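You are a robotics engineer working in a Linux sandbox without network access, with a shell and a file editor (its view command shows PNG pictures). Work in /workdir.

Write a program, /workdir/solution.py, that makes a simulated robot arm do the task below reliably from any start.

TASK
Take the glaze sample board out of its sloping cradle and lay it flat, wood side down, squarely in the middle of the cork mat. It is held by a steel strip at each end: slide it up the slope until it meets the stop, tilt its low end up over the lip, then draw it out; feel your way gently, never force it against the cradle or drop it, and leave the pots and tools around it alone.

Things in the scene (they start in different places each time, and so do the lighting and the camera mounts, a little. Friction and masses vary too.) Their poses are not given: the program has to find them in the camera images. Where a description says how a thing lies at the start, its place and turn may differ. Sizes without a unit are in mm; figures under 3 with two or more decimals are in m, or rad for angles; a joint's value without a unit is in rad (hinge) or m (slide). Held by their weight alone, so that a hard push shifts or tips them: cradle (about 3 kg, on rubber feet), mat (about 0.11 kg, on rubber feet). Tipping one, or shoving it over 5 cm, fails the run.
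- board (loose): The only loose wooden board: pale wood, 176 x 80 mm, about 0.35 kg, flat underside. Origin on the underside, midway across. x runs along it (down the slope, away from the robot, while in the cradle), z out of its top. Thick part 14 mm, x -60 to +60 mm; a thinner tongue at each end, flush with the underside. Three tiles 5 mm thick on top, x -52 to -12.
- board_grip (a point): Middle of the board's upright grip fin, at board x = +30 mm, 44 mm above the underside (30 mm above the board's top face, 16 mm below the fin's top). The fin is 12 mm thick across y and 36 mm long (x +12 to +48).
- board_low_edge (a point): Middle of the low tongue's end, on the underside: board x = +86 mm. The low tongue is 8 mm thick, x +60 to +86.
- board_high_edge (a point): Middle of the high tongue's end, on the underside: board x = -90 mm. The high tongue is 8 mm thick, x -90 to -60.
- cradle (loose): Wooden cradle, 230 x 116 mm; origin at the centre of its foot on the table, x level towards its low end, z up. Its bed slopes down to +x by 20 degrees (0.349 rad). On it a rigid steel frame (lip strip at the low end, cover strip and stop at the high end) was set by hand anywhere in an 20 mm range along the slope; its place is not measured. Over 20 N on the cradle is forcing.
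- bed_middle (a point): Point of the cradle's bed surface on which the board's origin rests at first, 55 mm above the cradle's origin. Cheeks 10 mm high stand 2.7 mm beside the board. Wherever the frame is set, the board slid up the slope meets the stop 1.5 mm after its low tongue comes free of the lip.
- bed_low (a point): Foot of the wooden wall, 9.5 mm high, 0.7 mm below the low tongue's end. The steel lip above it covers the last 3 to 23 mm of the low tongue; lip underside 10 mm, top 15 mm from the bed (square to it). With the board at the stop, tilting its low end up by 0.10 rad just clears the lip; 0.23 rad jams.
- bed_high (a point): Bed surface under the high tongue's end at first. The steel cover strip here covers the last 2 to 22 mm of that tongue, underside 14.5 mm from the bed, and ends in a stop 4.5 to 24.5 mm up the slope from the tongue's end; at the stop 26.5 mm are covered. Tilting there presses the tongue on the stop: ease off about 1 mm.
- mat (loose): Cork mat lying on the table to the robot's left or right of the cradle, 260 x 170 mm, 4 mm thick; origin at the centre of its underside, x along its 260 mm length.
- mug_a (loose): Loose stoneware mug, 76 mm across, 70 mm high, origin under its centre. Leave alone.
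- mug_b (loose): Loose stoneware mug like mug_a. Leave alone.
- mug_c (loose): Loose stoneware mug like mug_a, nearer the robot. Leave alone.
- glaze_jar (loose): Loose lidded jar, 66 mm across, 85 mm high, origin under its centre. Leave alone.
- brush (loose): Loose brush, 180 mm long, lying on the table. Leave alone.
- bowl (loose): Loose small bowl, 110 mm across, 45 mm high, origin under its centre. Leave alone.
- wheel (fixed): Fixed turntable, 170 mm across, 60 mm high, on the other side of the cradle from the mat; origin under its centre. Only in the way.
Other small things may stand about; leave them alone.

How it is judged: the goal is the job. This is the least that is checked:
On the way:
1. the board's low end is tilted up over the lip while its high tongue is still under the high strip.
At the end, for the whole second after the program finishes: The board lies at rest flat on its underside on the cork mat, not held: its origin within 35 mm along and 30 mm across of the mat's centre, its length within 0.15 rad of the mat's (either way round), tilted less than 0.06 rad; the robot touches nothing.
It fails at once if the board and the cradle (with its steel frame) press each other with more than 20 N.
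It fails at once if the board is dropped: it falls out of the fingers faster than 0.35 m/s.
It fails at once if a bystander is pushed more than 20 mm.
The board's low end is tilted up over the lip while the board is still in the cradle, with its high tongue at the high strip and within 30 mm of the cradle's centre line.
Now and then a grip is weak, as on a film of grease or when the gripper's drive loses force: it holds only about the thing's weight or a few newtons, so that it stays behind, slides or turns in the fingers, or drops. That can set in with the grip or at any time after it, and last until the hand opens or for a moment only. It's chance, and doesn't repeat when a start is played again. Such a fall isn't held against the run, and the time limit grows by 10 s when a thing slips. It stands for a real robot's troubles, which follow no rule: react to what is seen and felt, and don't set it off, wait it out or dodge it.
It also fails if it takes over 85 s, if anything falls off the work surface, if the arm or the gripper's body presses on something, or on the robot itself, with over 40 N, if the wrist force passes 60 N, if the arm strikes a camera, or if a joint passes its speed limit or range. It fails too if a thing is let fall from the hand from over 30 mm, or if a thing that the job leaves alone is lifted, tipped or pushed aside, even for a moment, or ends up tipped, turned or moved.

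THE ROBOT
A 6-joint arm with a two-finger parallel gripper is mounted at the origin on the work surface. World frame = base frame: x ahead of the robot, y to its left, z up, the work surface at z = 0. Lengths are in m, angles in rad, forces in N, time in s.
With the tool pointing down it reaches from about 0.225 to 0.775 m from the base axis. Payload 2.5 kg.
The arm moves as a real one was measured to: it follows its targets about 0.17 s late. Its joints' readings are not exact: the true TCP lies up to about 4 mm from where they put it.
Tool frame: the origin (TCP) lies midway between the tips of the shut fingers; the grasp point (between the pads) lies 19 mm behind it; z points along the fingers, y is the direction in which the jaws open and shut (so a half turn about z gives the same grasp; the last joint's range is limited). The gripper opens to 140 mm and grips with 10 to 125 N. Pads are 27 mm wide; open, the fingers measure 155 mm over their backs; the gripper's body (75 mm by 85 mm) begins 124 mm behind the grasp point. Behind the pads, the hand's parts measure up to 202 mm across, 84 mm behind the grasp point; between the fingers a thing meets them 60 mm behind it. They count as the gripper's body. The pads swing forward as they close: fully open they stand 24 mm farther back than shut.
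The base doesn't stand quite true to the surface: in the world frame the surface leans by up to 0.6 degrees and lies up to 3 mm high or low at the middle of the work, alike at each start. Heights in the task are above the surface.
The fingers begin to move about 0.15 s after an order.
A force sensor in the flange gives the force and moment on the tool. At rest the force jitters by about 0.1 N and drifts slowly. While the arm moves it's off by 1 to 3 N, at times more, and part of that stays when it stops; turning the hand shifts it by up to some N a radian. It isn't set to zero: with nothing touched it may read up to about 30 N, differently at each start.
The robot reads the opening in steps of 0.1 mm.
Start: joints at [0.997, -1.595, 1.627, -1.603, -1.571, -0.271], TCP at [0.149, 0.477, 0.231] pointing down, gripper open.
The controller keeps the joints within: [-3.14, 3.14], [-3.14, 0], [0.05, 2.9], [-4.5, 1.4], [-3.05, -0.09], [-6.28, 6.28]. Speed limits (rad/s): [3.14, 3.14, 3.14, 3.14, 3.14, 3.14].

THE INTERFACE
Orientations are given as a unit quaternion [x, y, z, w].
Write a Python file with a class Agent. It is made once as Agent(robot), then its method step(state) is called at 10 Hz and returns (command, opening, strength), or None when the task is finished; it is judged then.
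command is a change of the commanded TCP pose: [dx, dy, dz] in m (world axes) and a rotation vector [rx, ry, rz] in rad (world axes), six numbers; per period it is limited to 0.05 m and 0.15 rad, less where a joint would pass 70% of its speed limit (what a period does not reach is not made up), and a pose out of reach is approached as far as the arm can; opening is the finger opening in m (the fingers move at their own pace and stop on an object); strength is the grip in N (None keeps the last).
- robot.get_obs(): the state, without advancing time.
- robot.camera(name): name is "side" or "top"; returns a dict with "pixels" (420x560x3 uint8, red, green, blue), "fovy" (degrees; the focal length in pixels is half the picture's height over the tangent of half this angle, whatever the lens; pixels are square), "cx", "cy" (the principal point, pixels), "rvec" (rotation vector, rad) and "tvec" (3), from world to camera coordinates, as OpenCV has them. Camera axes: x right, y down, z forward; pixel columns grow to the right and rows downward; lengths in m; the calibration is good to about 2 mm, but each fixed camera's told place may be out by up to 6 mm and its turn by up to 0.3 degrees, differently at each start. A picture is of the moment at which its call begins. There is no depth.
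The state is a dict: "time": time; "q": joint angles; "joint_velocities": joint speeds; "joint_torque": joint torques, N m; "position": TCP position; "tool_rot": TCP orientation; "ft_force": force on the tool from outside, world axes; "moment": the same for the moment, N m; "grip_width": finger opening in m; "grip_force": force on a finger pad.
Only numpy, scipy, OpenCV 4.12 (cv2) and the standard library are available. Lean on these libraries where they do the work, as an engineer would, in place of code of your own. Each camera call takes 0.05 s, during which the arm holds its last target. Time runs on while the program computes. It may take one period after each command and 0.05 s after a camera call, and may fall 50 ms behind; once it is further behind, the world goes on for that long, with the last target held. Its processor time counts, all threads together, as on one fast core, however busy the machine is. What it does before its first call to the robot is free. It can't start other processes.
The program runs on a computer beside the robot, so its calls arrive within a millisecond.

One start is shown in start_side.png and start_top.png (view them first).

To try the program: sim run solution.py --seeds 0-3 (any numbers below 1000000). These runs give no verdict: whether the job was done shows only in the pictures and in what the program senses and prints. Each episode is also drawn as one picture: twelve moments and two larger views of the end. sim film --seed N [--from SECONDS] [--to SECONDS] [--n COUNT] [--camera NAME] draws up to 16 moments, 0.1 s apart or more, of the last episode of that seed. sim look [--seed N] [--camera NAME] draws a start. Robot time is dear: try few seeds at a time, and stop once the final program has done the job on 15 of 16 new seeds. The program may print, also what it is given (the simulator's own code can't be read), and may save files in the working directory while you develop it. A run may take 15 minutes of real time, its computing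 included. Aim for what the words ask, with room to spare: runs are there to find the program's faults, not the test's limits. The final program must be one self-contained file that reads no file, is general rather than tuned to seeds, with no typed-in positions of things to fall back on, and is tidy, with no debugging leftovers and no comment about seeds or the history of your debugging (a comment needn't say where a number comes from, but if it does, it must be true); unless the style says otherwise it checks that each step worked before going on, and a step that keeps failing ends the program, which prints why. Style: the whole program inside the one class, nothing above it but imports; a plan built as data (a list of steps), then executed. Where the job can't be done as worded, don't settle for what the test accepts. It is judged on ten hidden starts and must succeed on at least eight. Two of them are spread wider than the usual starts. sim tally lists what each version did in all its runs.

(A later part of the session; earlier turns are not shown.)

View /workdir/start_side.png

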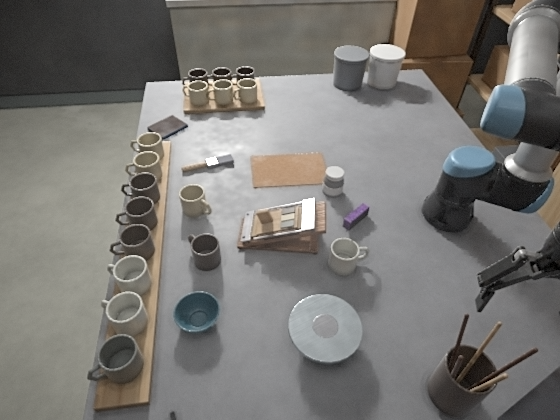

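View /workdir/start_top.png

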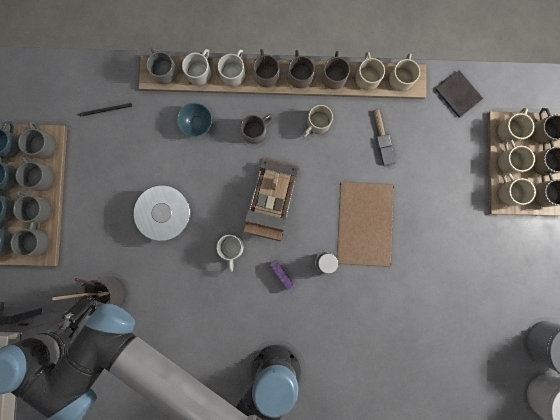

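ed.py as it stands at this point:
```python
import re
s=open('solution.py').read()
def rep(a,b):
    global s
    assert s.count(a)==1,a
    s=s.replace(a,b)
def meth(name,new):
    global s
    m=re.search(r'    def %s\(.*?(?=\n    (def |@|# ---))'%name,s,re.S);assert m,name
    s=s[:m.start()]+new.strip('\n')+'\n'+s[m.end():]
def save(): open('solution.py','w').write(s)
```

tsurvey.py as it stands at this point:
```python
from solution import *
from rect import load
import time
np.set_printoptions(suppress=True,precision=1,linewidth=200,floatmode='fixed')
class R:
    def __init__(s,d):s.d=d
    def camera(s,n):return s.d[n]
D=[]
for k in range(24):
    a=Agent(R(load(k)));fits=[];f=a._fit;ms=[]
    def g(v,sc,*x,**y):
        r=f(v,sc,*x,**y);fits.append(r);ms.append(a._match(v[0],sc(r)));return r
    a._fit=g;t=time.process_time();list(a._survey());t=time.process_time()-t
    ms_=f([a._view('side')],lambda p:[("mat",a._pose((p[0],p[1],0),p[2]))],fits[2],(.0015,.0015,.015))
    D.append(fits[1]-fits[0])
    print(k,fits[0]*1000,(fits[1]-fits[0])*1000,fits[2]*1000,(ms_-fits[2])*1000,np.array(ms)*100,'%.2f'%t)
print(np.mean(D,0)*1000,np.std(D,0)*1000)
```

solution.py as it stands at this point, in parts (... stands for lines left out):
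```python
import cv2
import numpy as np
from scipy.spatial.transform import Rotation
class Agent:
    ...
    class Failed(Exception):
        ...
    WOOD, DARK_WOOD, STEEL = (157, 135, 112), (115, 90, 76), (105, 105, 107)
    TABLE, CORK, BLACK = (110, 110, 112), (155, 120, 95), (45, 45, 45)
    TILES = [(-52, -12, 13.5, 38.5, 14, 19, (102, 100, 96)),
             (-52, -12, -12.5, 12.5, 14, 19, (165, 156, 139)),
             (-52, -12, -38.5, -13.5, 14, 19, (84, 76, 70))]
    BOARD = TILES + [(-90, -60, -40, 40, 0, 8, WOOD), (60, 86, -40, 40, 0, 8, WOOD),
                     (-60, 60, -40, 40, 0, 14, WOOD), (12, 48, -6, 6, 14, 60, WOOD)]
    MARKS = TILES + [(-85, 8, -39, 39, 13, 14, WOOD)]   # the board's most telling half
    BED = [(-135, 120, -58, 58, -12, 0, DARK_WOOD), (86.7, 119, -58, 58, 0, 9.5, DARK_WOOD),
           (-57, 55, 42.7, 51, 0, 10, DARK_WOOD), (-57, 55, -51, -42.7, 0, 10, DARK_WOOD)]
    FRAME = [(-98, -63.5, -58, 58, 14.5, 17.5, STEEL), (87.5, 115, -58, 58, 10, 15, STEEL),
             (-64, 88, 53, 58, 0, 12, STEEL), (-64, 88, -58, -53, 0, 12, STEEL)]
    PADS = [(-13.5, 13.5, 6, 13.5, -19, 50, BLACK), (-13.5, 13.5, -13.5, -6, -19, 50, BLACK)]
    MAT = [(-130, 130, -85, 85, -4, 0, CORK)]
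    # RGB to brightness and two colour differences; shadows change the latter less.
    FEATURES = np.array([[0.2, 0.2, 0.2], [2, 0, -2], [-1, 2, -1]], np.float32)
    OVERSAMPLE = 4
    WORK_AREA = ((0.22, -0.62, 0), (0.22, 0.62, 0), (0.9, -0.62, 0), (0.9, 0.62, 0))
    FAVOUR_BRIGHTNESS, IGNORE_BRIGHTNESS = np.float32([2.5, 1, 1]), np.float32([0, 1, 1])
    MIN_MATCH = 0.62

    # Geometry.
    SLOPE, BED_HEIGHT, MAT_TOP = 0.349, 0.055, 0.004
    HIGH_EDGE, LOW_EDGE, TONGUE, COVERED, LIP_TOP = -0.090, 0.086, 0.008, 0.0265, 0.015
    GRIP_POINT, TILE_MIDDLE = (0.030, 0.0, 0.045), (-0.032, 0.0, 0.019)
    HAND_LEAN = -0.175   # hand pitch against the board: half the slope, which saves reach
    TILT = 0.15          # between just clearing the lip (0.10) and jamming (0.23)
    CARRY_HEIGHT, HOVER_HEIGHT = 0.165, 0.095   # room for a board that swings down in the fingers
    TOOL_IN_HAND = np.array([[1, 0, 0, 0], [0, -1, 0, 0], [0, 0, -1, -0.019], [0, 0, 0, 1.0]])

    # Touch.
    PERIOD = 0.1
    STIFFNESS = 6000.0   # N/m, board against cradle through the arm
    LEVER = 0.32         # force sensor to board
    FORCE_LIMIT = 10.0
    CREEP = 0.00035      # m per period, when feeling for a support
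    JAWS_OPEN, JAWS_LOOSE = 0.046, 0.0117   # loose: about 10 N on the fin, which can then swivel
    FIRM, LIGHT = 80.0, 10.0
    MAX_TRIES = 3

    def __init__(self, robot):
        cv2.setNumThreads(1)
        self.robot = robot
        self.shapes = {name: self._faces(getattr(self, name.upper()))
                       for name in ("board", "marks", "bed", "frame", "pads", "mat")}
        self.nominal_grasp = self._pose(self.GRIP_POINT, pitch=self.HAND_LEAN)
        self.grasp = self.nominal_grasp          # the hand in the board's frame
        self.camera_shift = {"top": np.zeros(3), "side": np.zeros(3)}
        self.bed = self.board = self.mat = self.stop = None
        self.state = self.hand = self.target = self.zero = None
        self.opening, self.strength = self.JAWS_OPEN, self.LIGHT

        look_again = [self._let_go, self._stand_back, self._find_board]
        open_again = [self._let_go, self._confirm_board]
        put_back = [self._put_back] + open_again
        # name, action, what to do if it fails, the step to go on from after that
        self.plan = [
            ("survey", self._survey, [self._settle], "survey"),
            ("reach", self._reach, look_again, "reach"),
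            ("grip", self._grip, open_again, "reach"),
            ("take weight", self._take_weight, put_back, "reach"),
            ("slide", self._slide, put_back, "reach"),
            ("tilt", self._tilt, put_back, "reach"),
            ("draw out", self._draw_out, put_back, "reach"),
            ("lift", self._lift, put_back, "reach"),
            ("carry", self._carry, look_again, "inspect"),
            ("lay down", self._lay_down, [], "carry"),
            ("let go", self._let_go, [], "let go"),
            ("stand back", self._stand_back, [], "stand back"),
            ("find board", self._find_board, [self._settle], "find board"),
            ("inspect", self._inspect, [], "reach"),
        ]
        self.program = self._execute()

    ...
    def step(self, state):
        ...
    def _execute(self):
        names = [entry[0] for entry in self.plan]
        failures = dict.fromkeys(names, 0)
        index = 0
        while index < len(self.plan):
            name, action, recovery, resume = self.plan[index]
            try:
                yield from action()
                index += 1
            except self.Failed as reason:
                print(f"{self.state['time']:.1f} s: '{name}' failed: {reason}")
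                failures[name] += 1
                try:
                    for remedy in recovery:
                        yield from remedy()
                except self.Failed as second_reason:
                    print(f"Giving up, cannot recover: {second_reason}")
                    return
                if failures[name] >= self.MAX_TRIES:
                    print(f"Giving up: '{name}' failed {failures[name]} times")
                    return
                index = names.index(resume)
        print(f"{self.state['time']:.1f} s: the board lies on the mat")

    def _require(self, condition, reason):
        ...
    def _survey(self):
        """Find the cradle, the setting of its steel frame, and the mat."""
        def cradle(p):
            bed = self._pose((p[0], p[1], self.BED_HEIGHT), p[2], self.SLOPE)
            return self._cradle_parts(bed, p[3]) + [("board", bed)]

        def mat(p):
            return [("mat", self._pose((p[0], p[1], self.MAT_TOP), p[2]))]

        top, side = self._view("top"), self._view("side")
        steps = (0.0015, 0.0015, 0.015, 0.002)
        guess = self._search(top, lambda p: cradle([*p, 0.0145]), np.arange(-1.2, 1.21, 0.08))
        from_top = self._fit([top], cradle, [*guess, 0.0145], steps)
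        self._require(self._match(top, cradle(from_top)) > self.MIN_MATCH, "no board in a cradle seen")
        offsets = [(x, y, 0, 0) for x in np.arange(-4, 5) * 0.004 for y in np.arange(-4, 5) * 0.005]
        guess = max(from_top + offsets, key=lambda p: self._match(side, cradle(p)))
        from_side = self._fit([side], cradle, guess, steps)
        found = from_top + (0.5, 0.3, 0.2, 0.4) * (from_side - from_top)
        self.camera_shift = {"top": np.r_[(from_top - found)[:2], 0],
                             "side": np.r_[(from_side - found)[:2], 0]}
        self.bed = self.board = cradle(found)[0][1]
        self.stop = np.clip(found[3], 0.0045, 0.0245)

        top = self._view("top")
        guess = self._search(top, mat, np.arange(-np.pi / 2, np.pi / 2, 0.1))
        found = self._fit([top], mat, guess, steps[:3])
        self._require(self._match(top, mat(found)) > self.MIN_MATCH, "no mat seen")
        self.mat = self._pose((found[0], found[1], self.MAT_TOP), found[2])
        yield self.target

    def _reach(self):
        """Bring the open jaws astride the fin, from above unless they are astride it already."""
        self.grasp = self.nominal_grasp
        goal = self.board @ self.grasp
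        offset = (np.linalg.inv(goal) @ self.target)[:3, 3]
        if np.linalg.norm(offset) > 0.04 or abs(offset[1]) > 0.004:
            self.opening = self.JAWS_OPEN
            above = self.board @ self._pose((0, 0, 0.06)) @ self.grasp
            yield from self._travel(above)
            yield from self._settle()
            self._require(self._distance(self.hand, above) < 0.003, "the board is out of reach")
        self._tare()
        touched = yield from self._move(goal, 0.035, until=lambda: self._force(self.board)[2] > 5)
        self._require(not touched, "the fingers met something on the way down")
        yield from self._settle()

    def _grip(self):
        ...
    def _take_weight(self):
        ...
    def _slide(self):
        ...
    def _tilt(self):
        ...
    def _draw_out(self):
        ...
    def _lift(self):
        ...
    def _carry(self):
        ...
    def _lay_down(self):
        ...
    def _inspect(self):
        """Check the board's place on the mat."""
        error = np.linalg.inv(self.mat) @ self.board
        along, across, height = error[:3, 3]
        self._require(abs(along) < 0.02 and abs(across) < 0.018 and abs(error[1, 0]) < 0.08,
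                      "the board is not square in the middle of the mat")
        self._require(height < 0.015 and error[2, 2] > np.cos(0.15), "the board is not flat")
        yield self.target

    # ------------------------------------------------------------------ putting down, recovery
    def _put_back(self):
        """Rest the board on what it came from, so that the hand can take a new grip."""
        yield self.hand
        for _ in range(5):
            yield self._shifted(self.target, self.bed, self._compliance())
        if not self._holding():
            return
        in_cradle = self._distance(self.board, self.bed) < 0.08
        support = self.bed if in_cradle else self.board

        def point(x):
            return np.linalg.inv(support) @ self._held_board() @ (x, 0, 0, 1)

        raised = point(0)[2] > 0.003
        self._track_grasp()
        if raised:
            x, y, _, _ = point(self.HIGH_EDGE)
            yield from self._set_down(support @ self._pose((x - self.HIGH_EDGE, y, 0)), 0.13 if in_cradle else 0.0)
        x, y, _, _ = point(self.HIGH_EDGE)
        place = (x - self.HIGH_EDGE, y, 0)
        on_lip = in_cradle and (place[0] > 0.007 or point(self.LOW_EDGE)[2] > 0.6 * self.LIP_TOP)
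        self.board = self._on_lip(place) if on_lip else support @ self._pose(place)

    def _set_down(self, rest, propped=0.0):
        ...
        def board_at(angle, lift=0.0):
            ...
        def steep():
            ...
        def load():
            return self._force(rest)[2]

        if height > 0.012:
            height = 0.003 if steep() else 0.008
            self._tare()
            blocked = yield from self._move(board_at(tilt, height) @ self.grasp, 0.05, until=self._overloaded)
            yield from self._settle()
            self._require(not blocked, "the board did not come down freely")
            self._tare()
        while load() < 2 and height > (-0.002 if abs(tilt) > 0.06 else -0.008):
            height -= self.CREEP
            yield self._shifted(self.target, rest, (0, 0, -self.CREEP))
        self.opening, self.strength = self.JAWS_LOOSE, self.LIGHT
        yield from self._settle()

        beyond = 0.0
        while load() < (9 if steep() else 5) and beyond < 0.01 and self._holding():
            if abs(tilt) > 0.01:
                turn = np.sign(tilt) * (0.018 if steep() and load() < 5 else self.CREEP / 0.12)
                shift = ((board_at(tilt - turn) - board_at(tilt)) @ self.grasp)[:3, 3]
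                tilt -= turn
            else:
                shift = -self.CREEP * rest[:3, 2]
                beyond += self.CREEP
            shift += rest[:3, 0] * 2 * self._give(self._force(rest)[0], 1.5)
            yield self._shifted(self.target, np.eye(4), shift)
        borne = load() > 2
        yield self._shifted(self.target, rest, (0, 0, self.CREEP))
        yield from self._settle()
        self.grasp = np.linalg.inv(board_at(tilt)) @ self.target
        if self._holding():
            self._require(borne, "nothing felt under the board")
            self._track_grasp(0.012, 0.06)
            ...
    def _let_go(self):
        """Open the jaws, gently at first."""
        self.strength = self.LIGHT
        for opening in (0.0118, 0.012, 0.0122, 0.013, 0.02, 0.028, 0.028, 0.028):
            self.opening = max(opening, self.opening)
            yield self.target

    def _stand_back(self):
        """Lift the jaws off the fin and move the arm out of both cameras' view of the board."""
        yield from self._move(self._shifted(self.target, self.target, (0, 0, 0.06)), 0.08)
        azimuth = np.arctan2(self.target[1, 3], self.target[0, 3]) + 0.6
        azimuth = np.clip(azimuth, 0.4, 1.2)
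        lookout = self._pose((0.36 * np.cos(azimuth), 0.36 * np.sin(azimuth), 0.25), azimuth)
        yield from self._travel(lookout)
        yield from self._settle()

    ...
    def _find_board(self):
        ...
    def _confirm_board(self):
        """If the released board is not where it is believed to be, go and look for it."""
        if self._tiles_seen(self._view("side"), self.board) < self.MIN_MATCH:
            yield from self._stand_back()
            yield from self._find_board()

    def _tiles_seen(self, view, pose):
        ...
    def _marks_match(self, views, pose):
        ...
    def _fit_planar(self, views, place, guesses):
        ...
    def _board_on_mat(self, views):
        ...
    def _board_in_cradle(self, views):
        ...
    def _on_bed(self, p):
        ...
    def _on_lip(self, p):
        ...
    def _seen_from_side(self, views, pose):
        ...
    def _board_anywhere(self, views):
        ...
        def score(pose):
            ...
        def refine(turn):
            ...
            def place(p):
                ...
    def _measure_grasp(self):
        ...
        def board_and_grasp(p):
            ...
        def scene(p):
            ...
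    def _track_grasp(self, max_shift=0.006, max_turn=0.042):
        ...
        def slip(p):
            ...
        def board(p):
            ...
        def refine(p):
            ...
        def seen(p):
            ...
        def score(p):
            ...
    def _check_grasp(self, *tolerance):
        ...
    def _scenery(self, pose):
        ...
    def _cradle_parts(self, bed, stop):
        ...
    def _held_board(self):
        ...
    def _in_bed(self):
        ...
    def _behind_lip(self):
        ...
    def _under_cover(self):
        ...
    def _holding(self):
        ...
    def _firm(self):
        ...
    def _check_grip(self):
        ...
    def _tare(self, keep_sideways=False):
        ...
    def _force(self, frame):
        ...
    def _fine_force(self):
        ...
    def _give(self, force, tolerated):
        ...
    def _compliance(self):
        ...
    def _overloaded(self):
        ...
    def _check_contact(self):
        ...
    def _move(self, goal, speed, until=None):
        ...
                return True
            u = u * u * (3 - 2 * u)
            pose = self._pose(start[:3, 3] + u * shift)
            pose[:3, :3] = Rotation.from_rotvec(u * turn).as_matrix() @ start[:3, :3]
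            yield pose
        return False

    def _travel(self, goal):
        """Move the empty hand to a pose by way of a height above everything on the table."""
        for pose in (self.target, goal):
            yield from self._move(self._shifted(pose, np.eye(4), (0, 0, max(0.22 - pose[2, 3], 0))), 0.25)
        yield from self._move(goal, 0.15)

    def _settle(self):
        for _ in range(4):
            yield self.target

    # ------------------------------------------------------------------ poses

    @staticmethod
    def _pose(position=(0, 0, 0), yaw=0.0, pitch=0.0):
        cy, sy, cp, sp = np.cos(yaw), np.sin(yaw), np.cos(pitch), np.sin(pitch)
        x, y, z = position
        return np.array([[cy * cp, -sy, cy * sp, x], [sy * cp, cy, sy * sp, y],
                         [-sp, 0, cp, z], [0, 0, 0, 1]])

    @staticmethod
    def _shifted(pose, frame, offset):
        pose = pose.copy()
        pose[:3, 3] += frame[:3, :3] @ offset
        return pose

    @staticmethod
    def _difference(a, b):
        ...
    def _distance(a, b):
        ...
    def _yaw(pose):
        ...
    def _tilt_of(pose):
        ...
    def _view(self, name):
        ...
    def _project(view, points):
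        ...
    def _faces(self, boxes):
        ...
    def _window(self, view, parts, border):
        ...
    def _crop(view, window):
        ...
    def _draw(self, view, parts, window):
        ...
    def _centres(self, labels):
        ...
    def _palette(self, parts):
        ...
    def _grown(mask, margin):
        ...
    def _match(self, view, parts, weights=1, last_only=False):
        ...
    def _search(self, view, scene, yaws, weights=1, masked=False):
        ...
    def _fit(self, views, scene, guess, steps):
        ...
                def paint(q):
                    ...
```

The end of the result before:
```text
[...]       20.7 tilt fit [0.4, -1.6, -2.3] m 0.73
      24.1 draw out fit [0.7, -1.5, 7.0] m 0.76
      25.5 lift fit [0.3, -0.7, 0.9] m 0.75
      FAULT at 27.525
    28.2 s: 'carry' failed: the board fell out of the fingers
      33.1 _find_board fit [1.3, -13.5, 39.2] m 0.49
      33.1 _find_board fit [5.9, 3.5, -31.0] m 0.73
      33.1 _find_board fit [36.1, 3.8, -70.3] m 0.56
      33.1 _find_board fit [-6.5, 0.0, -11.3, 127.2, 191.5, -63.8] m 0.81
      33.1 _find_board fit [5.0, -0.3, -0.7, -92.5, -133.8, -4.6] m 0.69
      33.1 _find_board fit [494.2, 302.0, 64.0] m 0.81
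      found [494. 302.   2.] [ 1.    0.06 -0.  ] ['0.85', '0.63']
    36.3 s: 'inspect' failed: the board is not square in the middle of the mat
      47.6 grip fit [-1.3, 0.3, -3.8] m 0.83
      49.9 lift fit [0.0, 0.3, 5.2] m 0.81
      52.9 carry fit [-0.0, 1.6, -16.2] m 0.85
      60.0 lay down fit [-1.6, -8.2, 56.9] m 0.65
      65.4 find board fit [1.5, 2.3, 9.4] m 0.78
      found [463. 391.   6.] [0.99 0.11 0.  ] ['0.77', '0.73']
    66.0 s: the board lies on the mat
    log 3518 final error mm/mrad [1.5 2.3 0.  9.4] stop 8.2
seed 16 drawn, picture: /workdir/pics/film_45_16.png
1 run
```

```bash
cd /workdir; python3 - <<'E'
import ed
from ed import rep,meth
rep("self._track_grasp(0.012, 0.06)","self._track_grasp(0.02, 0.08)")
rep("MIN_MATCH = 0.62","MIN_MATCH = 0.55")
rep("((0.22, -0.62, 0), (0.22, 0.62, 0), (0.9, -0.62, 0), (0.9, 0.62, 0))","((0.2, -0.68, 0), (0.2, 0.68, 0), (0.92, -0.68, 0), (0.92, 0.68, 0))")
rep("JAWS_OPEN, JAWS_LOOSE = 0.046,","JAWS_OPEN, JAWS_LOOSE = 0.052,")
rep('''        self.camera_shift = {"top": np.zeros(3), "side": np.zeros(3)}
        self.bed = self.board = self.mat = self.stop = None
''','''        self.camera_shift = None                 # per camera: where it sees things, less the map
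        self.bed = self.board = self.mat = None  # the map; board: where it last lay, if known
        self.stop = None                         # slide from the board's first place to the stop
''')
rep('''        top, side = self._view("top"), self._view("side")
        steps''','''        self.camera_shift = {"top": np.zeros(3), "side": np.zeros(3)}
        top, side = self._view("top"), self._view("side")
        steps''')
rep('''        found = from_top + (0.5, 0.3, 0.2, 0.4) * (from_side - from_top)
''','''        found = from_top + (0.5, 0.3, 0.2, 0.4) * (from_side - from_top)   # averages out mount errors
''')
meth('_travel','''
    def _travel(self, goal):
        """Move the empty hand to a pose by way of a height above everything on the table."""
        for pose in (self.target, goal):
            rise = max(self.TRAVEL_HEIGHT - pose[2, 3], 0)
            yield from self._move(self._shifted(pose, np.eye(4), (0, 0, rise)), 0.25)
        for _ in range(2):
            yield from self._move(goal, 0.15)
            yield from self._settle()
            if self._at(goal):
                return
        raise self.Failed("the arm cannot reach there")
''')
meth('_settle','''
    def _settle(self):
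        """Let the arm catch up. If it fell short of its target, go on from where it really is."""
        for _ in range(4):
            yield self.target
        if not self._at(self.target):
            for _ in range(3):
                yield self.target
            if not self._at(self.target):
                self.target = self.hand

    def _at(self, pose):
        shift, turn = self._difference(self.hand, pose)
        return np.linalg.norm(shift) < 0.003 and np.linalg.norm(turn) < 0.015
''')
rep("    TOOL_IN_HAND =","    TRAVEL_HEIGHT = 0.18\n    TOOL_IN_HAND =")
rep('''            above = self.board @ self._pose((0, 0, 0.06)) @ self.grasp
            yield from self._travel(above)
            yield from self._settle()
            self._require(self._distance(self.hand, above) < 0.003, "the board is out of reach")
''','''            yield from self._travel(self.board @ self._pose((0, 0, 0.06)) @ self.grasp)
''')
rep('''        yield from self._travel(lookout)
        yield from self._settle()
''','''        yield from self._travel(lookout)
''')
rep('''            self.opening = max(opening, self.opening)
            yield self.target
''','''            self.opening = max(opening, self.opening)
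            yield self.target
        self._require(self.state["grip_width"] > 0.016, "the jaws did not open")
''')
rep('''        if not self._holding():
            return
        in_cradle''','''        if not self._holding():
            self.board = None
            return
        in_cradle''')
rep('if self._tiles_seen(self._view("side"), self.board) <','if self.board is None or self._tiles_seen(self._view("side"), self.board) <')
rep('''        print(f"{self.state['time']:.1f} s: the board lies on the mat")
''','')
rep('''"the board is not flat")
''','''"the board is not flat")
        print(f"{self.state['time']:.1f} s: the board lies on the mat, {1000 * along:.0f} mm along and "
              f"{1000 * across:.0f} mm across from its middle, turned {error[1, 0]:.2f} rad")
''')
ed.save()
E
OMP_NUM_THREADS=1 python3 tsurvey.py | cut -c1-130 | tail -25; cat solution.py
```

```text
0 [636.3  -7.1 204.3   9.5] [-5.9 -0.8  9.2  0.6] [591.8 336.1 193.3] [-2.6 -0.5  1.9] [80.7 59.7 84.5] 0.87
1 [587.2 -28.4 219.7  15.3] [  3.0 -12.1  -1.2  -2.7] [543.2 222.8  21.6] [ 0.5 -1.4 -4.8] [78.1 71.2 80.0] 0.82
2 [ 570.5  -29.8 -209.8   17.4] [ 1.9  5.3  2.7 -0.0] [ 535.8 -319.4 -176.6] [-0.0 -3.6 -4.8] [83.3 60.5 86.4] 0.74
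3 [589.2 -56.4  34.3  17.1] [-1.1 -2.0  8.1 -0.3] [ 563.2 -344.8    6.4] [ -2.6  -8.7 -11.5] [79.1 60.1 85.4] 0.74
4 [ 607.2 -109.2 -215.8   21.3] [ 6.3  0.6 22.8  0.0] [564.0 205.0 -18.9] [-2.9 -0.6  7.3] [81.5 57.0 83.5] 0.68
5 [ 559.6   26.5 -133.5   16.8] [ 1.7 -1.5  1.5  0.5] [ 498.9 -298.0  213.4] [ 0.6 -6.6  0.2] [77.3 67.3 86.6] 0.75
6 [ 612.9 -116.9  -61.3    8.7] [  0.2   1.1 -14.3  -0.4] [ 533.0 -403.4  177.6] [ -2.4  -5.9 -14.1] [73.2 51.3 85.0] 0.77
7 [ 545.6   40.0 -137.3   19.2] [ 2.1 -0.6  5.1 -0.2] [ 511.6  313.1 -105.5] [-0.4  2.5 -3.0] [81.4 52.6 85.6] 0.81
8 [507.6  -8.2 133.3  15.5] [-3.6 -9.5  7.6  0.7] [ 448.1 -384.5 -126.0] [-3.0 -8.2 -3.9] [82.4 57.0 84.9] 0.72
9 [ 633.9   34.5 -153.1   19.2] [-4.6  7.1  6.3  0.0] [ 577.5  329.6 -143.2] [-2.0 -3.0  4.3] [82.0 66.1 86.0] 0.74
10 [ 525.7    3.7 -183.3   18.4] [ 0.0  3.9 14.0  0.7] [448.6 362.3 -83.7] [-3.1  0.9  1.3] [84.1 55.8 84.1] 0.71
11 [ 545.3 -107.6 -240.5   14.0] [12.1 -6.1 14.9  0.3] [556.1 209.2   4.6] [-0.1  1.3  2.4] [81.5 59.2 84.5] 0.72
12 [ 565.8   58.1 -158.9   21.8] [ 0.5 -5.0  0.5  0.3] [561.6 336.6  18.8] [-2.2  0.7  5.8] [78.1 66.4 85.4] 0.71
13 [ 616.2   97.6 -113.5    6.9] [ -9.0  -6.4 -16.9   0.6] [569.7 389.6 157.9] [-0.6  0.7 -0.6] [80.8 69.8 86.0] 0.74
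14 [591.1  36.7 184.6  17.2] [ 5.8 -8.3 -4.7 -0.2] [ 524.3  364.7 -215.3] [-0.0  1.2 -5.5] [79.2 64.6 87.1] 0.78
15 [ 605.4   17.5 -222.3    9.2] [ -2.9  -1.5 -14.8   1.2] [542.4 313.9 172.5] [ 0.7 -0.5 -3.0] [80.1 64.5 86.3] 0.72
16 [536.4  51.9 -66.4   8.4] [  7.2  -3.1 -16.8   0.3] [459.7 380.2  97.6] [-1.2  2.3 -0.1] [76.6 64.8 84.9] 0.80
17 [505.3   0.8 -71.7  16.1] [  5.8 -15.9   5.5  -0.6] [456.3 330.0  52.5] [-0.8  5.1 -2.5] [81.2 43.5 85.2] 0.75
18 [ 583.9  -12.4 -206.3   16.5] [-0.5  2.8 -4.1  1.1] [542.1 268.4 117.4] [-0.6 -0.1 -1.0] [82.6 63.8 79.9] 0.74
19 [ 528.8   50.9 -217.3   13.0] [ 2.3 -9.2 -4.9 -0.2] [475.1 331.6 -28.3] [ 0.0  2.0 -2.6] [83.8 58.2 84.9] 0.77
20 [619.1 -25.6   6.1   4.3] [ 6.1 -1.2 -4.2  1.6] [ 576.8 -352.5 -113.6] [-1.2 -6.9 -6.7] [83.2 61.2 85.8] 0.75
21 [ 628.9   98.2 -116.8   11.5] [-10.3  -6.1  -7.3  -0.1] [586.7 409.3 -91.7] [-1.0 -1.8 -2.1] [81.5 63.0 86.3] 0.83
22 [518.3 -98.9  67.3   6.5] [-1.7 -3.8  3.9 -0.0] [ 450.4  247.8 -228.5] [-1.7  1.3  0.4] [75.8 57.6 87.6] 0.76
23 [ 512.3  -83.5 -201.7   17.2] [-0.5 -2.5 10.3  0.1] [469.7 215.5 -78.9] [-3.7  0.5  5.0] [81.4 52.5 84.7] 0.70
[ 0.6 -3.1  1.0  0.2] [ 5.1  5.4 10.2  0.8]
import cv2
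import numpy as np
from scipy.spatial.transform import Rotation


class Agent:
    """Takes the glaze sample board out of its cradle and lays it on the cork mat.

    Poses are 4x4 matrices in metres. Board, bed and hand frames share one convention: x towards
    the low end, z up. The hand frame sits at the grasp point. Actions are generators that yield
    one target hand pose per control period, and raise Failed when their check does not pass.
    """

    class Failed(Exception):
        """A step did not have its intended effect."""

    # Shapes for the cameras: boxes (x0, x1, y0, y1, z0, z1 in mm, rough colour).
    WOOD, DARK_WOOD, STEEL = (157, 135, 112), (115, 90, 76), (105, 105, 107)
    TABLE, CORK, BLACK = (110, 110, 112), (155, 120, 95), (45, 45, 45)
    TILES = [(-52, -12, 13.5, 38.5, 14, 19, (102, 100, 96)),
             (-52, -12, -12.5, 12.5, 14, 19, (165, 156, 139)),
             (-52, -12, -38.5, -13.5, 14, 19, (84, 76, 70))]
    BOARD = TILES + [(-90, -60, -40, 40, 0, 8, WOOD), (60, 86, -40, 40, 0, 8, WOOD),
                     (-60, 60, -40, 40, 0, 14, WOOD), (12, 48, -6, 6, 14, 60, WOOD)]
    MARKS = TILES + [(-85, 8, -39, 39, 13, 14, WOOD)]   # the board's most telling half
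    BED = [(-135, 120, -58, 58, -12, 0, DARK_WOOD), (86.7, 119, -58, 58, 0, 9.5, DARK_WOOD),
           (-57, 55, 42.7, 51, 0, 10, DARK_WOOD), (-57, 55, -51, -42.7, 0, 10, DARK_WOOD)]
    FRAME = [(-98, -63.5, -58, 58, 14.5, 17.5, STEEL), (87.5, 115, -58, 58, 10, 15, STEEL),
             (-64, 88, 53, 58, 0, 12, STEEL), (-64, 88, -58, -53, 0, 12, STEEL)]
    PADS = [(-13.5, 13.5, 6, 13.5, -19, 50, BLACK), (-13.5, 13.5, -13.5, -6, -19, 50, BLACK)]
    MAT = [(-130, 130, -85, 85, -4, 0, CORK)]
    # RGB to brightness and two colour differences; shadows change the latter less.
    FEATURES = np.array([[0.2, 0.2, 0.2], [2, 0, -2], [-1, 2, -1]], np.float32)
    OVERSAMPLE = 4
    WORK_AREA = ((0.2, -0.68, 0), (0.2, 0.68, 0), (0.92, -0.68, 0), (0.92, 0.68, 0))
    FAVOUR_BRIGHTNESS, IGNORE_BRIGHTNESS = np.float32([2.5, 1, 1]), np.float32([0, 1, 1])
    MIN_MATCH = 0.55

    # Geometry.
    SLOPE, BED_HEIGHT, MAT_TOP = 0.349, 0.055, 0.004
    HIGH_EDGE, LOW_EDGE, TONGUE, COVERED, LIP_TOP = -0.090, 0.086, 0.008, 0.0265, 0.015
    GRIP_POINT, TILE_MIDDLE = (0.030, 0.0, 0.045), (-0.032, 0.0, 0.019)
    HAND_LEAN = -0.175   # hand pitch against the board: half the slope, which saves reach
    TILT = 0.15          # between just clearing the lip (0.10) and jamming (0.23)
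    CARRY_HEIGHT, HOVER_HEIGHT = 0.165, 0.095   # room for a board that swings down in the fingers
    TRAVEL_HEIGHT = 0.18
    TOOL_IN_HAND = np.array([[1, 0, 0, 0], [0, -1, 0, 0], [0, 0, -1, -0.019], [0, 0, 0, 1.0]])

    # Touch.
    PERIOD = 0.1
    STIFFNESS = 6000.0   # N/m, board against cradle through the arm
    LEVER = 0.32         # force sensor to board
    FORCE_LIMIT = 10.0
    CREEP = 0.00035      # m per period, when feeling for a support
    JAWS_OPEN, JAWS_LOOSE = 0.052, 0.0117   # loose: about 10 N on the fin, which can then swivel
    FIRM, LIGHT = 80.0, 10.0
    MAX_TRIES = 3

    def __init__(self, robot):
        cv2.setNumThreads(1)
        self.robot = robot
        self.shapes = {name: self._faces(getattr(self, name.upper()))
                       for name in ("board", "marks", "bed", "frame", "pads", "mat")}
        self.nominal_grasp = self._pose(self.GRIP_POINT, pitch=self.HAND_LEAN)
        self.grasp = self.nominal_grasp          # the hand in the board's frame
        self.camera_shift = None                 # per camera: where it sees things, less the map
        self.bed = self.board = self.mat = None  # the map; board: where it last lay, if known
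        self.stop = None                         # slide from the board's first place to the stop
        self.state = self.hand = self.target = self.zero = None
        self.opening, self.strength = self.JAWS_OPEN, self.LIGHT

        look_again = [self._let_go, self._stand_back, self._find_board]
        open_again = [self._let_go, self._confirm_board]
        put_back = [self._put_back] + open_again
        # name, action, what to do if it fails, the step to go on from after that
        self.plan = [
            ("survey", self._survey, [self._settle], "survey"),
            ("reach", self._reach, look_again, "reach"),
            ("grip", self._grip, open_again, "reach"),
            ("take weight", self._take_weight, put_back, "reach"),
            ("slide", self._slide, put_back, "reach"),
            ("tilt", self._tilt, put_back, "reach"),
            ("draw out", self._draw_out, put_back, "reach"),
            ("lift", self._lift, put_back, "reach"),
            ("carry", self._carry, look_again, "inspect"),
            ("lay down", self._lay_down, [], "carry"),
            ("let go", self._let_go, [], "let go"),
            ("stand back", self._stand_back, [], "stand back"),
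            ("find board", self._find_board, [self._settle], "find board"),
            ("inspect", self._inspect, [], "reach"),
        ]
        self.program = self._execute()

    # ------------------------------------------------------------------ execution

    def step(self, state):
        self.state = state
        tool = self._pose(state["position"])
        tool[:3, :3] = Rotation.from_quat(state["tool_rot"]).as_matrix()
        self.hand = tool @ np.linalg.inv(self.TOOL_IN_HAND)
        if self.target is None:
            self.target = self.hand
        target = next(self.program, None)
        if target is None:
            return None
        shift, turn = self._difference(self.target @ self.TOOL_IN_HAND, target @ self.TOOL_IN_HAND)
        self.target = target
        return np.r_[shift, turn], self.opening, self.strength

    def _execute(self):
        names = [entry[0] for entry in self.plan]
        failures = dict.fromkeys(names, 0)
        index = 0
        while index < len(self.plan):
            name, action, recovery, resume = self.plan[index]
            try:
                yield from action()
                index += 1
            except self.Failed as reason:
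                print(f"{self.state['time']:.1f} s: '{name}' failed: {reason}")
                failures[name] += 1
                try:
                    for remedy in recovery:
                        yield from remedy()
                except self.Failed as second_reason:
                    print(f"Giving up, cannot recover: {second_reason}")
                    return
                if failures[name] >= self.MAX_TRIES:
                    print(f"Giving up: '{name}' failed {failures[name]} times")
                    return
                index = names.index(resume)

    def _require(self, condition, reason):
        if not condition:
            raise self.Failed(reason)

    # ------------------------------------------------------------------ steps

    def _survey(self):
        """Find the cradle, the setting of its steel frame, and the mat."""
        def cradle(p):
            bed = self._pose((p[0], p[1], self.BED_HEIGHT), p[2], self.SLOPE)
            return self._cradle_parts(bed, p[3]) + [("board", bed)]

        def mat(p):
            return [("mat", self._pose((p[0], p[1], self.MAT_TOP), p[2]))]

        self.camera_shift = {"top": np.zeros(3), "side": np.zeros(3)}
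        top, side = self._view("top"), self._view("side")
        steps = (0.0015, 0.0015, 0.015, 0.002)
        guess = self._search(top, lambda p: cradle([*p, 0.0145]), np.arange(-1.2, 1.21, 0.08))
        from_top = self._fit([top], cradle, [*guess, 0.0145], steps)
        self._require(self._match(top, cradle(from_top)) > self.MIN_MATCH, "no board in a cradle seen")
        offsets = [(x, y, 0, 0) for x in np.arange(-4, 5) * 0.004 for y in np.arange(-4, 5) * 0.005]
        guess = max(from_top + offsets, key=lambda p: self._match(side, cradle(p)))
        from_side = self._fit([side], cradle, guess, steps)
        found = from_top + (0.5, 0.3, 0.2, 0.4) * (from_side - from_top)   # averages out mount errors
        self.camera_shift = {"top": np.r_[(from_top - found)[:2], 0],
                             "side": np.r_[(from_side - found)[:2], 0]}
        self.bed = self.board = cradle(found)[0][1]
        self.stop = np.clip(found[3], 0.0045, 0.0245)

        top = self._view("top")
        guess = self._search(top, mat, np.arange(-np.pi / 2, np.pi / 2, 0.1))
        found = self._fit([top], mat, guess, steps[:3])
        self._require(self._match(top, mat(found)) > self.MIN_MATCH, "no mat seen")
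        self.mat = self._pose((found[0], found[1], self.MAT_TOP), found[2])
        yield self.target

    def _reach(self):
        """Bring the open jaws astride the fin, from above unless they are astride it already."""
        self.grasp = self.nominal_grasp
        goal = self.board @ self.grasp
        offset = (np.linalg.inv(goal) @ self.target)[:3, 3]
        if np.linalg.norm(offset) > 0.04 or abs(offset[1]) > 0.004:
            self.opening = self.JAWS_OPEN
            yield from self._travel(self.board @ self._pose((0, 0, 0.06)) @ self.grasp)
        self._tare()
        touched = yield from self._move(goal, 0.035, until=lambda: self._force(self.board)[2] > 5)
        self._require(not touched, "the fingers met something on the way down")
        yield from self._settle()

    def _grip(self):
        """Close slowly; the hand follows whichever pad touches first, so the fin stays put."""
        self._tare()
        self.strength = self.LIGHT
        for _ in range(80):
            if self.state["grip_width"] < 0.0125:
                break
            push = self._fine_force()[1]
            closing = 0.001 if abs(push) < 3 else 0.0
            self.opening = max(self.opening - closing, 0.008)
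            follow = np.sign(push) * 0.0005 if abs(push) > 0.6 else 0.0
            yield self._shifted(self.target, self.board, (0, follow, 0))
        self.opening = 0.0
        for count in range(10):
            self.strength = self.LIGHT if count < 5 else self.FIRM
            give = self._give(self._fine_force()[1], 0.3)
            yield self._shifted(self.target, self.board, (0, give, 0))
        yield from self._settle()
        self._require(self._holding(), "the fin is not between the pads")
        self._check_grip()
        self._measure_grasp()
        self._tare()

    def _take_weight(self):
        """Ease the board just off its support, so that any later force is a new contact."""
        yield from self._move(self._shifted(self.target, self.board, (0, 0, 0.0011)), 0.004)
        yield from self._settle()
        self._check_contact()
        self._tare(keep_sideways=True)

    def _slide(self):
        """Move the board up the slope until it presses on the stop, then take the pressure off."""
        if not self._behind_lip():
            return
        drag = 0.0   # sliding friction stays level, whereas the stop's force climbs steeply
        while (rise := self._fine_force()[0] - drag) < 3.3:
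            drag += np.clip(rise, -0.2, 0.2)
            to_go = self._in_bed()[0, 3] + self.stop
            self._require(to_go > -0.006, "no stop felt, the board slips in the fingers")
            self._check_contact()
            speed = 0.006 if to_go > 0.004 and rise < 1 else 0.0022
            give = self._compliance() * (0, 1, 1)
            yield self._shifted(self.target, self.bed, give + (-speed * self.PERIOD, 0, 0))
        yield from self._settle()
        press = self._fine_force()[0]
        self._require(press > drag + 2, "the push on the stop did not hold")
        yield self._shifted(self.target, self.bed, ((press - 0.5) / self.STIFFNESS, 0, 0))
        yield from self._settle()
        self._check_grasp()
        travel = -self._in_bed()[0, 3]
        self._require(travel > self.stop - 0.004, "the board stuck short of the stop")
        self.stop = travel

    def _tilt(self):
        """Raise the low end about the high edge, easing off the stop by the tongue's swing."""
        if not (self._behind_lip() or self._under_cover()):
            return
        angle = self.TILT - self._tilt_of(self._in_bed())
        count = int(abs(angle) / 0.005) + 1
        edge = self._pose((self.HIGH_EDGE, 0, 0))
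< truncated lines 268-556 >
...> self.MIN_MATCH

        def score(p):
            return (self._match(view, fixed + [("board", board(p))], self.IGNORE_BRIGHTNESS)
                    + self._tiles_seen(view, board(p)) / 2 + self._marks_match([view], board(p)) / 2)

        p = refine((0, 0, 0))
        if seen(p) and np.hypot(p[0], p[1]) < max_shift and abs(p[2]) < max_turn:
            return True
        guess = max(((x, z, turn) for x in (-0.008, 0, 0.008) for z in (0, -0.008, -0.016, -0.024)
                     for turn in np.arange(-9, 6) * 0.1), key=score)
        p = max(p, refine(guess), key=score)
        if seen(p):
            self.grasp = self.grasp @ np.linalg.inv(slip(p))
        return False

    def _check_grasp(self, *tolerance):
        self._check_grip()
        self._require(self._track_grasp(*tolerance), "the board slipped in the fingers")

    def _scenery(self, pose):
        """The cradle or the mat, if near enough to be the background of something at this pose."""
        if self._distance(pose, self.bed) < 0.13:
            return self._cradle_parts(self.bed, self.stop)
        return [("mat", self.mat)] if self._distance(pose, self.mat) < 0.2 else []

    def _cradle_parts(self, bed, stop):
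        return [("bed", bed), ("frame", bed @ self._pose((-stop, 0, 0)))]

    def _held_board(self):
        return self.target @ np.linalg.inv(self.grasp)

    def _in_bed(self):
        """Pose of the held board in the bed's frame."""
        return np.linalg.inv(self.bed) @ self._held_board()

    def _behind_lip(self):
        x, y, z, _ = self._in_bed() @ (self.LOW_EDGE, 0, 0, 1)
        return 0.05 < x < 0.095 and abs(y) < 0.02 and abs(z) < 0.6 * self.LIP_TOP

    def _under_cover(self):
        x, y, z, _ = self._in_bed() @ (self.HIGH_EDGE, 0, 0, 1)
        inside = self.HIGH_EDGE - self.stop + self.COVERED - x
        return -0.007 < inside < 0.04 and abs(y) < 0.02 and abs(z) < 0.012

    # ------------------------------------------------------------------ touch

    def _holding(self):
        pressing = self.opening == 0 or self.state["grip_force"] > 0.1
        return pressing and 0.006 < self.state["grip_width"] < 0.015

    def _firm(self):
        return self.state["grip_force"] > self.FIRM / 2

    def _check_grip(self):
        self._require(self._holding(), "the board fell out of the fingers")
        self._require(self._firm(), "the grip has lost its force")

    def _tare(self, keep_sideways=False):
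        force, moment = np.array(self.state["ft_force"]), np.array(self.state["moment"])
        if keep_sideways:
            axis = self.bed[:3, 0]
            moment += axis * (axis @ (self.zero[1] - moment))
        self.zero = force, moment

    def _force(self, frame):
        return frame[:3, :3].T @ (self.state["ft_force"] - self.zero[0])

    def _fine_force(self):
        """Force along and across the board, from the wrist moment, which is far less noisy."""
        moment = self.board[:3, :3].T @ (self.state["moment"] - self.zero[1])
        return np.array([-moment[1], moment[0]]) / self.LEVER

    def _give(self, force, tolerated):
        """How far to yield in one period to the part of a force beyond what is tolerated."""
        return 0.3 * (force - np.clip(force, -tolerated, tolerated)) / self.STIFFNESS

    def _compliance(self):
        force = self._force(self.bed)
        return np.array([self._give(force[0], 3.5), self._give(self._fine_force()[1], 0.5),
                         self._give(force[2], 3.5)])

    def _overloaded(self):
        return np.linalg.norm(self._force(self.bed)) > self.FORCE_LIMIT

    def _check_contact(self):
        self._check_grip()
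        self._require(not self._overloaded(), "the board binds in the cradle")

    # ------------------------------------------------------------------ motion

    def _move(self, goal, speed, until=None):
        """Move straight, easing in and out. Returns True if `until` cut the move short."""
        start = self.target
        shift, turn = self._difference(start, goal)
        duration = max(np.linalg.norm(shift) / speed, np.linalg.norm(turn) / 0.6)
        count = int(duration / self.PERIOD) + 3
        for u in np.linspace(0, 1, count + 1)[1:]:
            if until and until():
                yield self.hand
                return True
            u = u * u * (3 - 2 * u)
            pose = self._pose(start[:3, 3] + u * shift)
            pose[:3, :3] = Rotation.from_rotvec(u * turn).as_matrix() @ start[:3, :3]
            yield pose
        return False

    def _travel(self, goal):
        """Move the empty hand to a pose by way of a height above everything on the table."""
        for pose in (self.target, goal):
            rise = max(self.TRAVEL_HEIGHT - pose[2, 3], 0)
            yield from self._move(self._shifted(pose, np.eye(4), (0, 0, rise)), 0.25)
        for _ in range(2):
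            yield from self._move(goal, 0.15)
            yield from self._settle()
            if self._at(goal):
                return
        raise self.Failed("the arm cannot reach there")

    def _settle(self):
        """Let the arm catch up. If it fell short of its target, go on from where it really is."""
        for _ in range(4):
            yield self.target
        if not self._at(self.target):
            for _ in range(3):
                yield self.target
            if not self._at(self.target):
                self.target = self.hand

    def _at(self, pose):
        shift, turn = self._difference(self.hand, pose)
        return np.linalg.norm(shift) < 0.003 and np.linalg.norm(turn) < 0.015

    # ------------------------------------------------------------------ poses

    @staticmethod
    def _pose(position=(0, 0, 0), yaw=0.0, pitch=0.0):
        cy, sy, cp, sp = np.cos(yaw), np.sin(yaw), np.cos(pitch), np.sin(pitch)
        x, y, z = position
        return np.array([[cy * cp, -sy, cy * sp, x], [sy * cp, cy, sy * sp, y],
                         [-sp, 0, cp, z], [0, 0, 0, 1]])

    @staticmethod
    def _shifted(pose, frame, offset):
        pose = pose.copy()
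        pose[:3, 3] += frame[:3, :3] @ offset
        return pose

    @staticmethod
    def _difference(a, b):
        return b[:3, 3] - a[:3, 3], Rotation.from_matrix(b[:3, :3] @ a[:3, :3].T).as_rotvec()

    @staticmethod
    def _distance(a, b):
        return np.linalg.norm(a[:3, 3] - b[:3, 3])

    @staticmethod
    def _yaw(pose):
        return np.arctan2(-pose[0, 1], pose[1, 1])

    @staticmethod
    def _tilt_of(pose):
        """Angle by which the low end is raised."""
        return np.arctan2(pose[2, 0], pose[2, 2])

    # ------------------------------------------------------------------ vision

    def _view(self, name):
        shot = self.robot.camera(name)
        pixels = shot["pixels"].astype(np.float32)
        focal = pixels.shape[0] / 2 / np.tan(np.radians(shot["fovy"]) / 2)
        intrinsics = np.array([[focal, 0, shot["cx"]], [0, focal, shot["cy"]], [0, 0, 1]])
        rotation = Rotation.from_rotvec(np.array(shot["rvec"])).as_matrix()
        translation = shot["tvec"] + rotation @ self.camera_shift[name]
        return {"image": cv2.GaussianBlur(cv2.transform(pixels, self.FEATURES), (0, 0), 0.7),
                "matrix": intrinsics @ np.c_[rotation, translation], "eye": -rotation.T @ translation}

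    @staticmethod
    def _project(view, points):
        pixels = np.asarray(points) @ view["matrix"][:, :3].T + view["matrix"][:, 3]
        return pixels[..., :2] / pixels[..., 2:]

    def _faces(self, boxes):
        """The top and side faces of some boxes, with what is needed to paint them in order."""
        faces = []
        for box in boxes:
            limits = np.reshape(box[:6], (3, 2)) / 1000
            for axis, end in ((0, 0), (0, 1), (1, 0), (1, 1), (2, 1)):
                quad = np.full((4, 3), limits[axis, end])
                quad[:, (axis + 1) % 3] = limits[(axis + 1) % 3, [0, 1, 1, 0]]
                quad[:, (axis + 2) % 3] = limits[(axis + 2) % 3, [0, 0, 1, 1]]
                layer = 2.0 if box[5] > 30 else quad[:, 2].mean() + (box[4] >= 14)
                faces.append((quad, np.eye(3)[axis] * (2 * end - 1), self.FEATURES @ box[6],
                              layer, (*limits[:2].mean(1), 0, 1)))
        return [np.array(column) for column in zip(*faces)]

    def _window(self, view, parts, border):
        """Corner and size of the part of the picture that holds these parts."""
        corners = np.concatenate([self.shapes[name][0].reshape(-1, 3) @ pose[:3, :3].T + pose[:3, 3]
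                                  for name, pose in parts])
        pixels = self._project(view, corners)
        size = np.array(view["image"].shape[1::-1])
        low = np.clip(pixels.min(0) - border, 0, size - 2).astype(int)
        high = np.clip(pixels.max(0) + border + 1, low + 2, size).astype(int)
        return low, high - low

    @staticmethod
    def _crop(view, window):
        (x, y), (width, height) = window
        return view["image"][y:y + height, x:x + width]

    def _draw(self, view, parts, window):
        """Oversampled picture of face numbers (0: background). Low faces are painted first,
        then the upright fin and pads from the far side to the near."""
        corner, size = window
        outlines, order = [], []
        for name, pose in parts:
            quads, normals, _, layer, feet = self.shapes[name]
            eye = pose[:3, :3].T @ (view["eye"] - pose[:3, 3])
            facing = ((eye - quads[:, 0]) * normals).sum(1) > 0
            above_bed = feet @ (np.linalg.inv(parts[0][1]) @ pose)[2] if parts[0][0] == "bed" else 0
            rank = layer + np.where(layer == 2, feet[:, 1] * np.sign(eye[1]), above_bed)
            order.append(np.where(facing, rank, np.inf))
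            outlines.append(self._project(view, quads @ pose[:3, :3].T + pose[:3, 3]))
        order = np.concatenate(order)
        outlines = (np.concatenate(outlines) - corner + 0.5) * self.OVERSAMPLE - 0.5
        outlines = np.round(outlines * 16).astype(np.int32)
        labels = np.zeros(size[::-1] * self.OVERSAMPLE, np.uint8)
        for face in np.argsort(order, kind="stable")[:np.isfinite(order).sum()]:
            cv2.fillConvexPoly(labels, outlines[face], int(face) + 1, cv2.LINE_8, 4)
        return labels

    def _centres(self, labels):
        half = self.OVERSAMPLE // 2
        return np.ascontiguousarray(labels[half::self.OVERSAMPLE, half::self.OVERSAMPLE])

    def _palette(self, parts):
        colours = [[self.FEATURES @ self.TABLE]] + [self.shapes[name][2] for name, _ in parts]
        return np.concatenate(colours).astype(np.float32)

    @staticmethod
    def _grown(mask, margin):
        return cv2.dilate(mask.astype(np.uint8), np.ones((2 * margin + 1,) * 2, np.uint8)) > 0

    def _match(self, view, parts, weights=1, last_only=False):
        """Correlation between the picture and the parts (or the last one) in their rough colours."""
        window = self._window(view, parts[-1:] if last_only else parts, 4)
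        labels = self._centres(self._draw(view, parts, window))
        palette = self._palette(parts)
        mask = labels >= len(palette) - len(self.shapes[parts[-1][0]][2]) if last_only else self._grown(labels, 2)
        if mask.sum() < 100:
            return 0.0
        seen, expected = self._crop(view, window)[mask] * weights, palette[labels[mask]] * weights
        seen, expected = seen - seen.mean(0), expected - expected.mean(0)
        return (seen * expected).sum() / np.sqrt((seen ** 2).sum() * (expected ** 2).sum() + 1e-9)

    def _search(self, view, scene, yaws, weights=1, masked=False):
        """Rough (x, y, yaw) of scene(x, y, yaw), by template matching over the work area."""
        area = self._project(view, self.WORK_AREA)
        corner = np.maximum(area.min(0), 0).astype(int)
        image = self._crop(view, (corner, area.max(0).astype(int) - corner)) * weights
        middle = np.mean(self.WORK_AREA, axis=0)
        results = []
        for yaw in yaws:
            parts = scene((middle[0], middle[1], yaw))
            window = self._window(view, parts, 4)
            labels = self._centres(self._draw(view, parts, window))
            template = self._palette(parts)[labels] * weights
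            mask = np.minimum(labels, 1) if masked else None
            scores = cv2.matchTemplate(image, template, cv2.TM_CCOEFF_NORMED, mask=mask)
            _, best, _, place = cv2.minMaxLoc(np.nan_to_num(scores, posinf=0))
            results.append((best, yaw, corner + place - window[0], parts[0][1][:3, 3]))
        _, yaw, offset, origin = max(results, key=lambda result: result[0])
        ray = np.linalg.solve(view["matrix"][:, :3], [*(self._project(view, origin) + offset), 1])
        x, y, _ = view["eye"] + ray * (origin[2] - view["eye"][2]) / ray[2]
        return x, y, yaw

    def _fit(self, views, scene, guess, steps):
        """Refine the parameters of scene() by robust Gauss-Newton on drawn against seen pixels.
        Each face takes the colour seen on it, so the lighting does not matter."""
        p, steps = np.array(guess, float), np.array(steps)
        in_cradle = scene(p)[0][0] == "bed"
        margin = 0 if in_cradle else 2   # the cradle's foot is not modelled
        windows = [self._window(view, scene(p), 7) for view in views]
        for _ in range(10):
            rows, errors = [], []
            for view, window in zip(views, windows):
                image = self._crop(view, window).copy()
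                if not in_cradle:   # colour relative to brightness, so a cast shadow is no edge
                    image[..., 1:] *= 90 / (image[..., :1] + 9)
                labels = self._centres(self._draw(view, scene(p), window))
                mask = self._grown(labels, margin)
                if not mask.any():
                    return p
                colours = np.tile(image[mask].mean(0), (256, 1, 1))
                for face in np.unique(labels):
                    colours[face] = np.median(image[self._grown(labels, 2) & (labels == face)], axis=0)

                def paint(q):
                    fine = cv2.LUT(cv2.merge([self._draw(view, scene(q), window)] * 3), colours)
                    coarse = cv2.resize(fine, image.shape[1::-1], interpolation=cv2.INTER_AREA)
                    return cv2.GaussianBlur(coarse, (0, 0), 0.7)[mask]

                error = image[mask] - paint(p)
                slopes = np.stack([(paint(p + d) - paint(p - d)) / 2 for d in np.diag(steps)], axis=-1)
                weight = 1 / np.sqrt(1 + (error ** 2).sum(1, keepdims=True) / 25 ** 2)
                rows.append((slopes * weight[..., None]).reshape(-1, len(p)))
                errors.append((error * weight).ravel())
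            update = np.linalg.lstsq(np.concatenate(rows), np.concatenate(errors), rcond=1e-3)[0]
            p += np.clip(1.3 * update, -2, 2) * steps
            if np.abs(update).max() < 0.05:
                break
        return p
```

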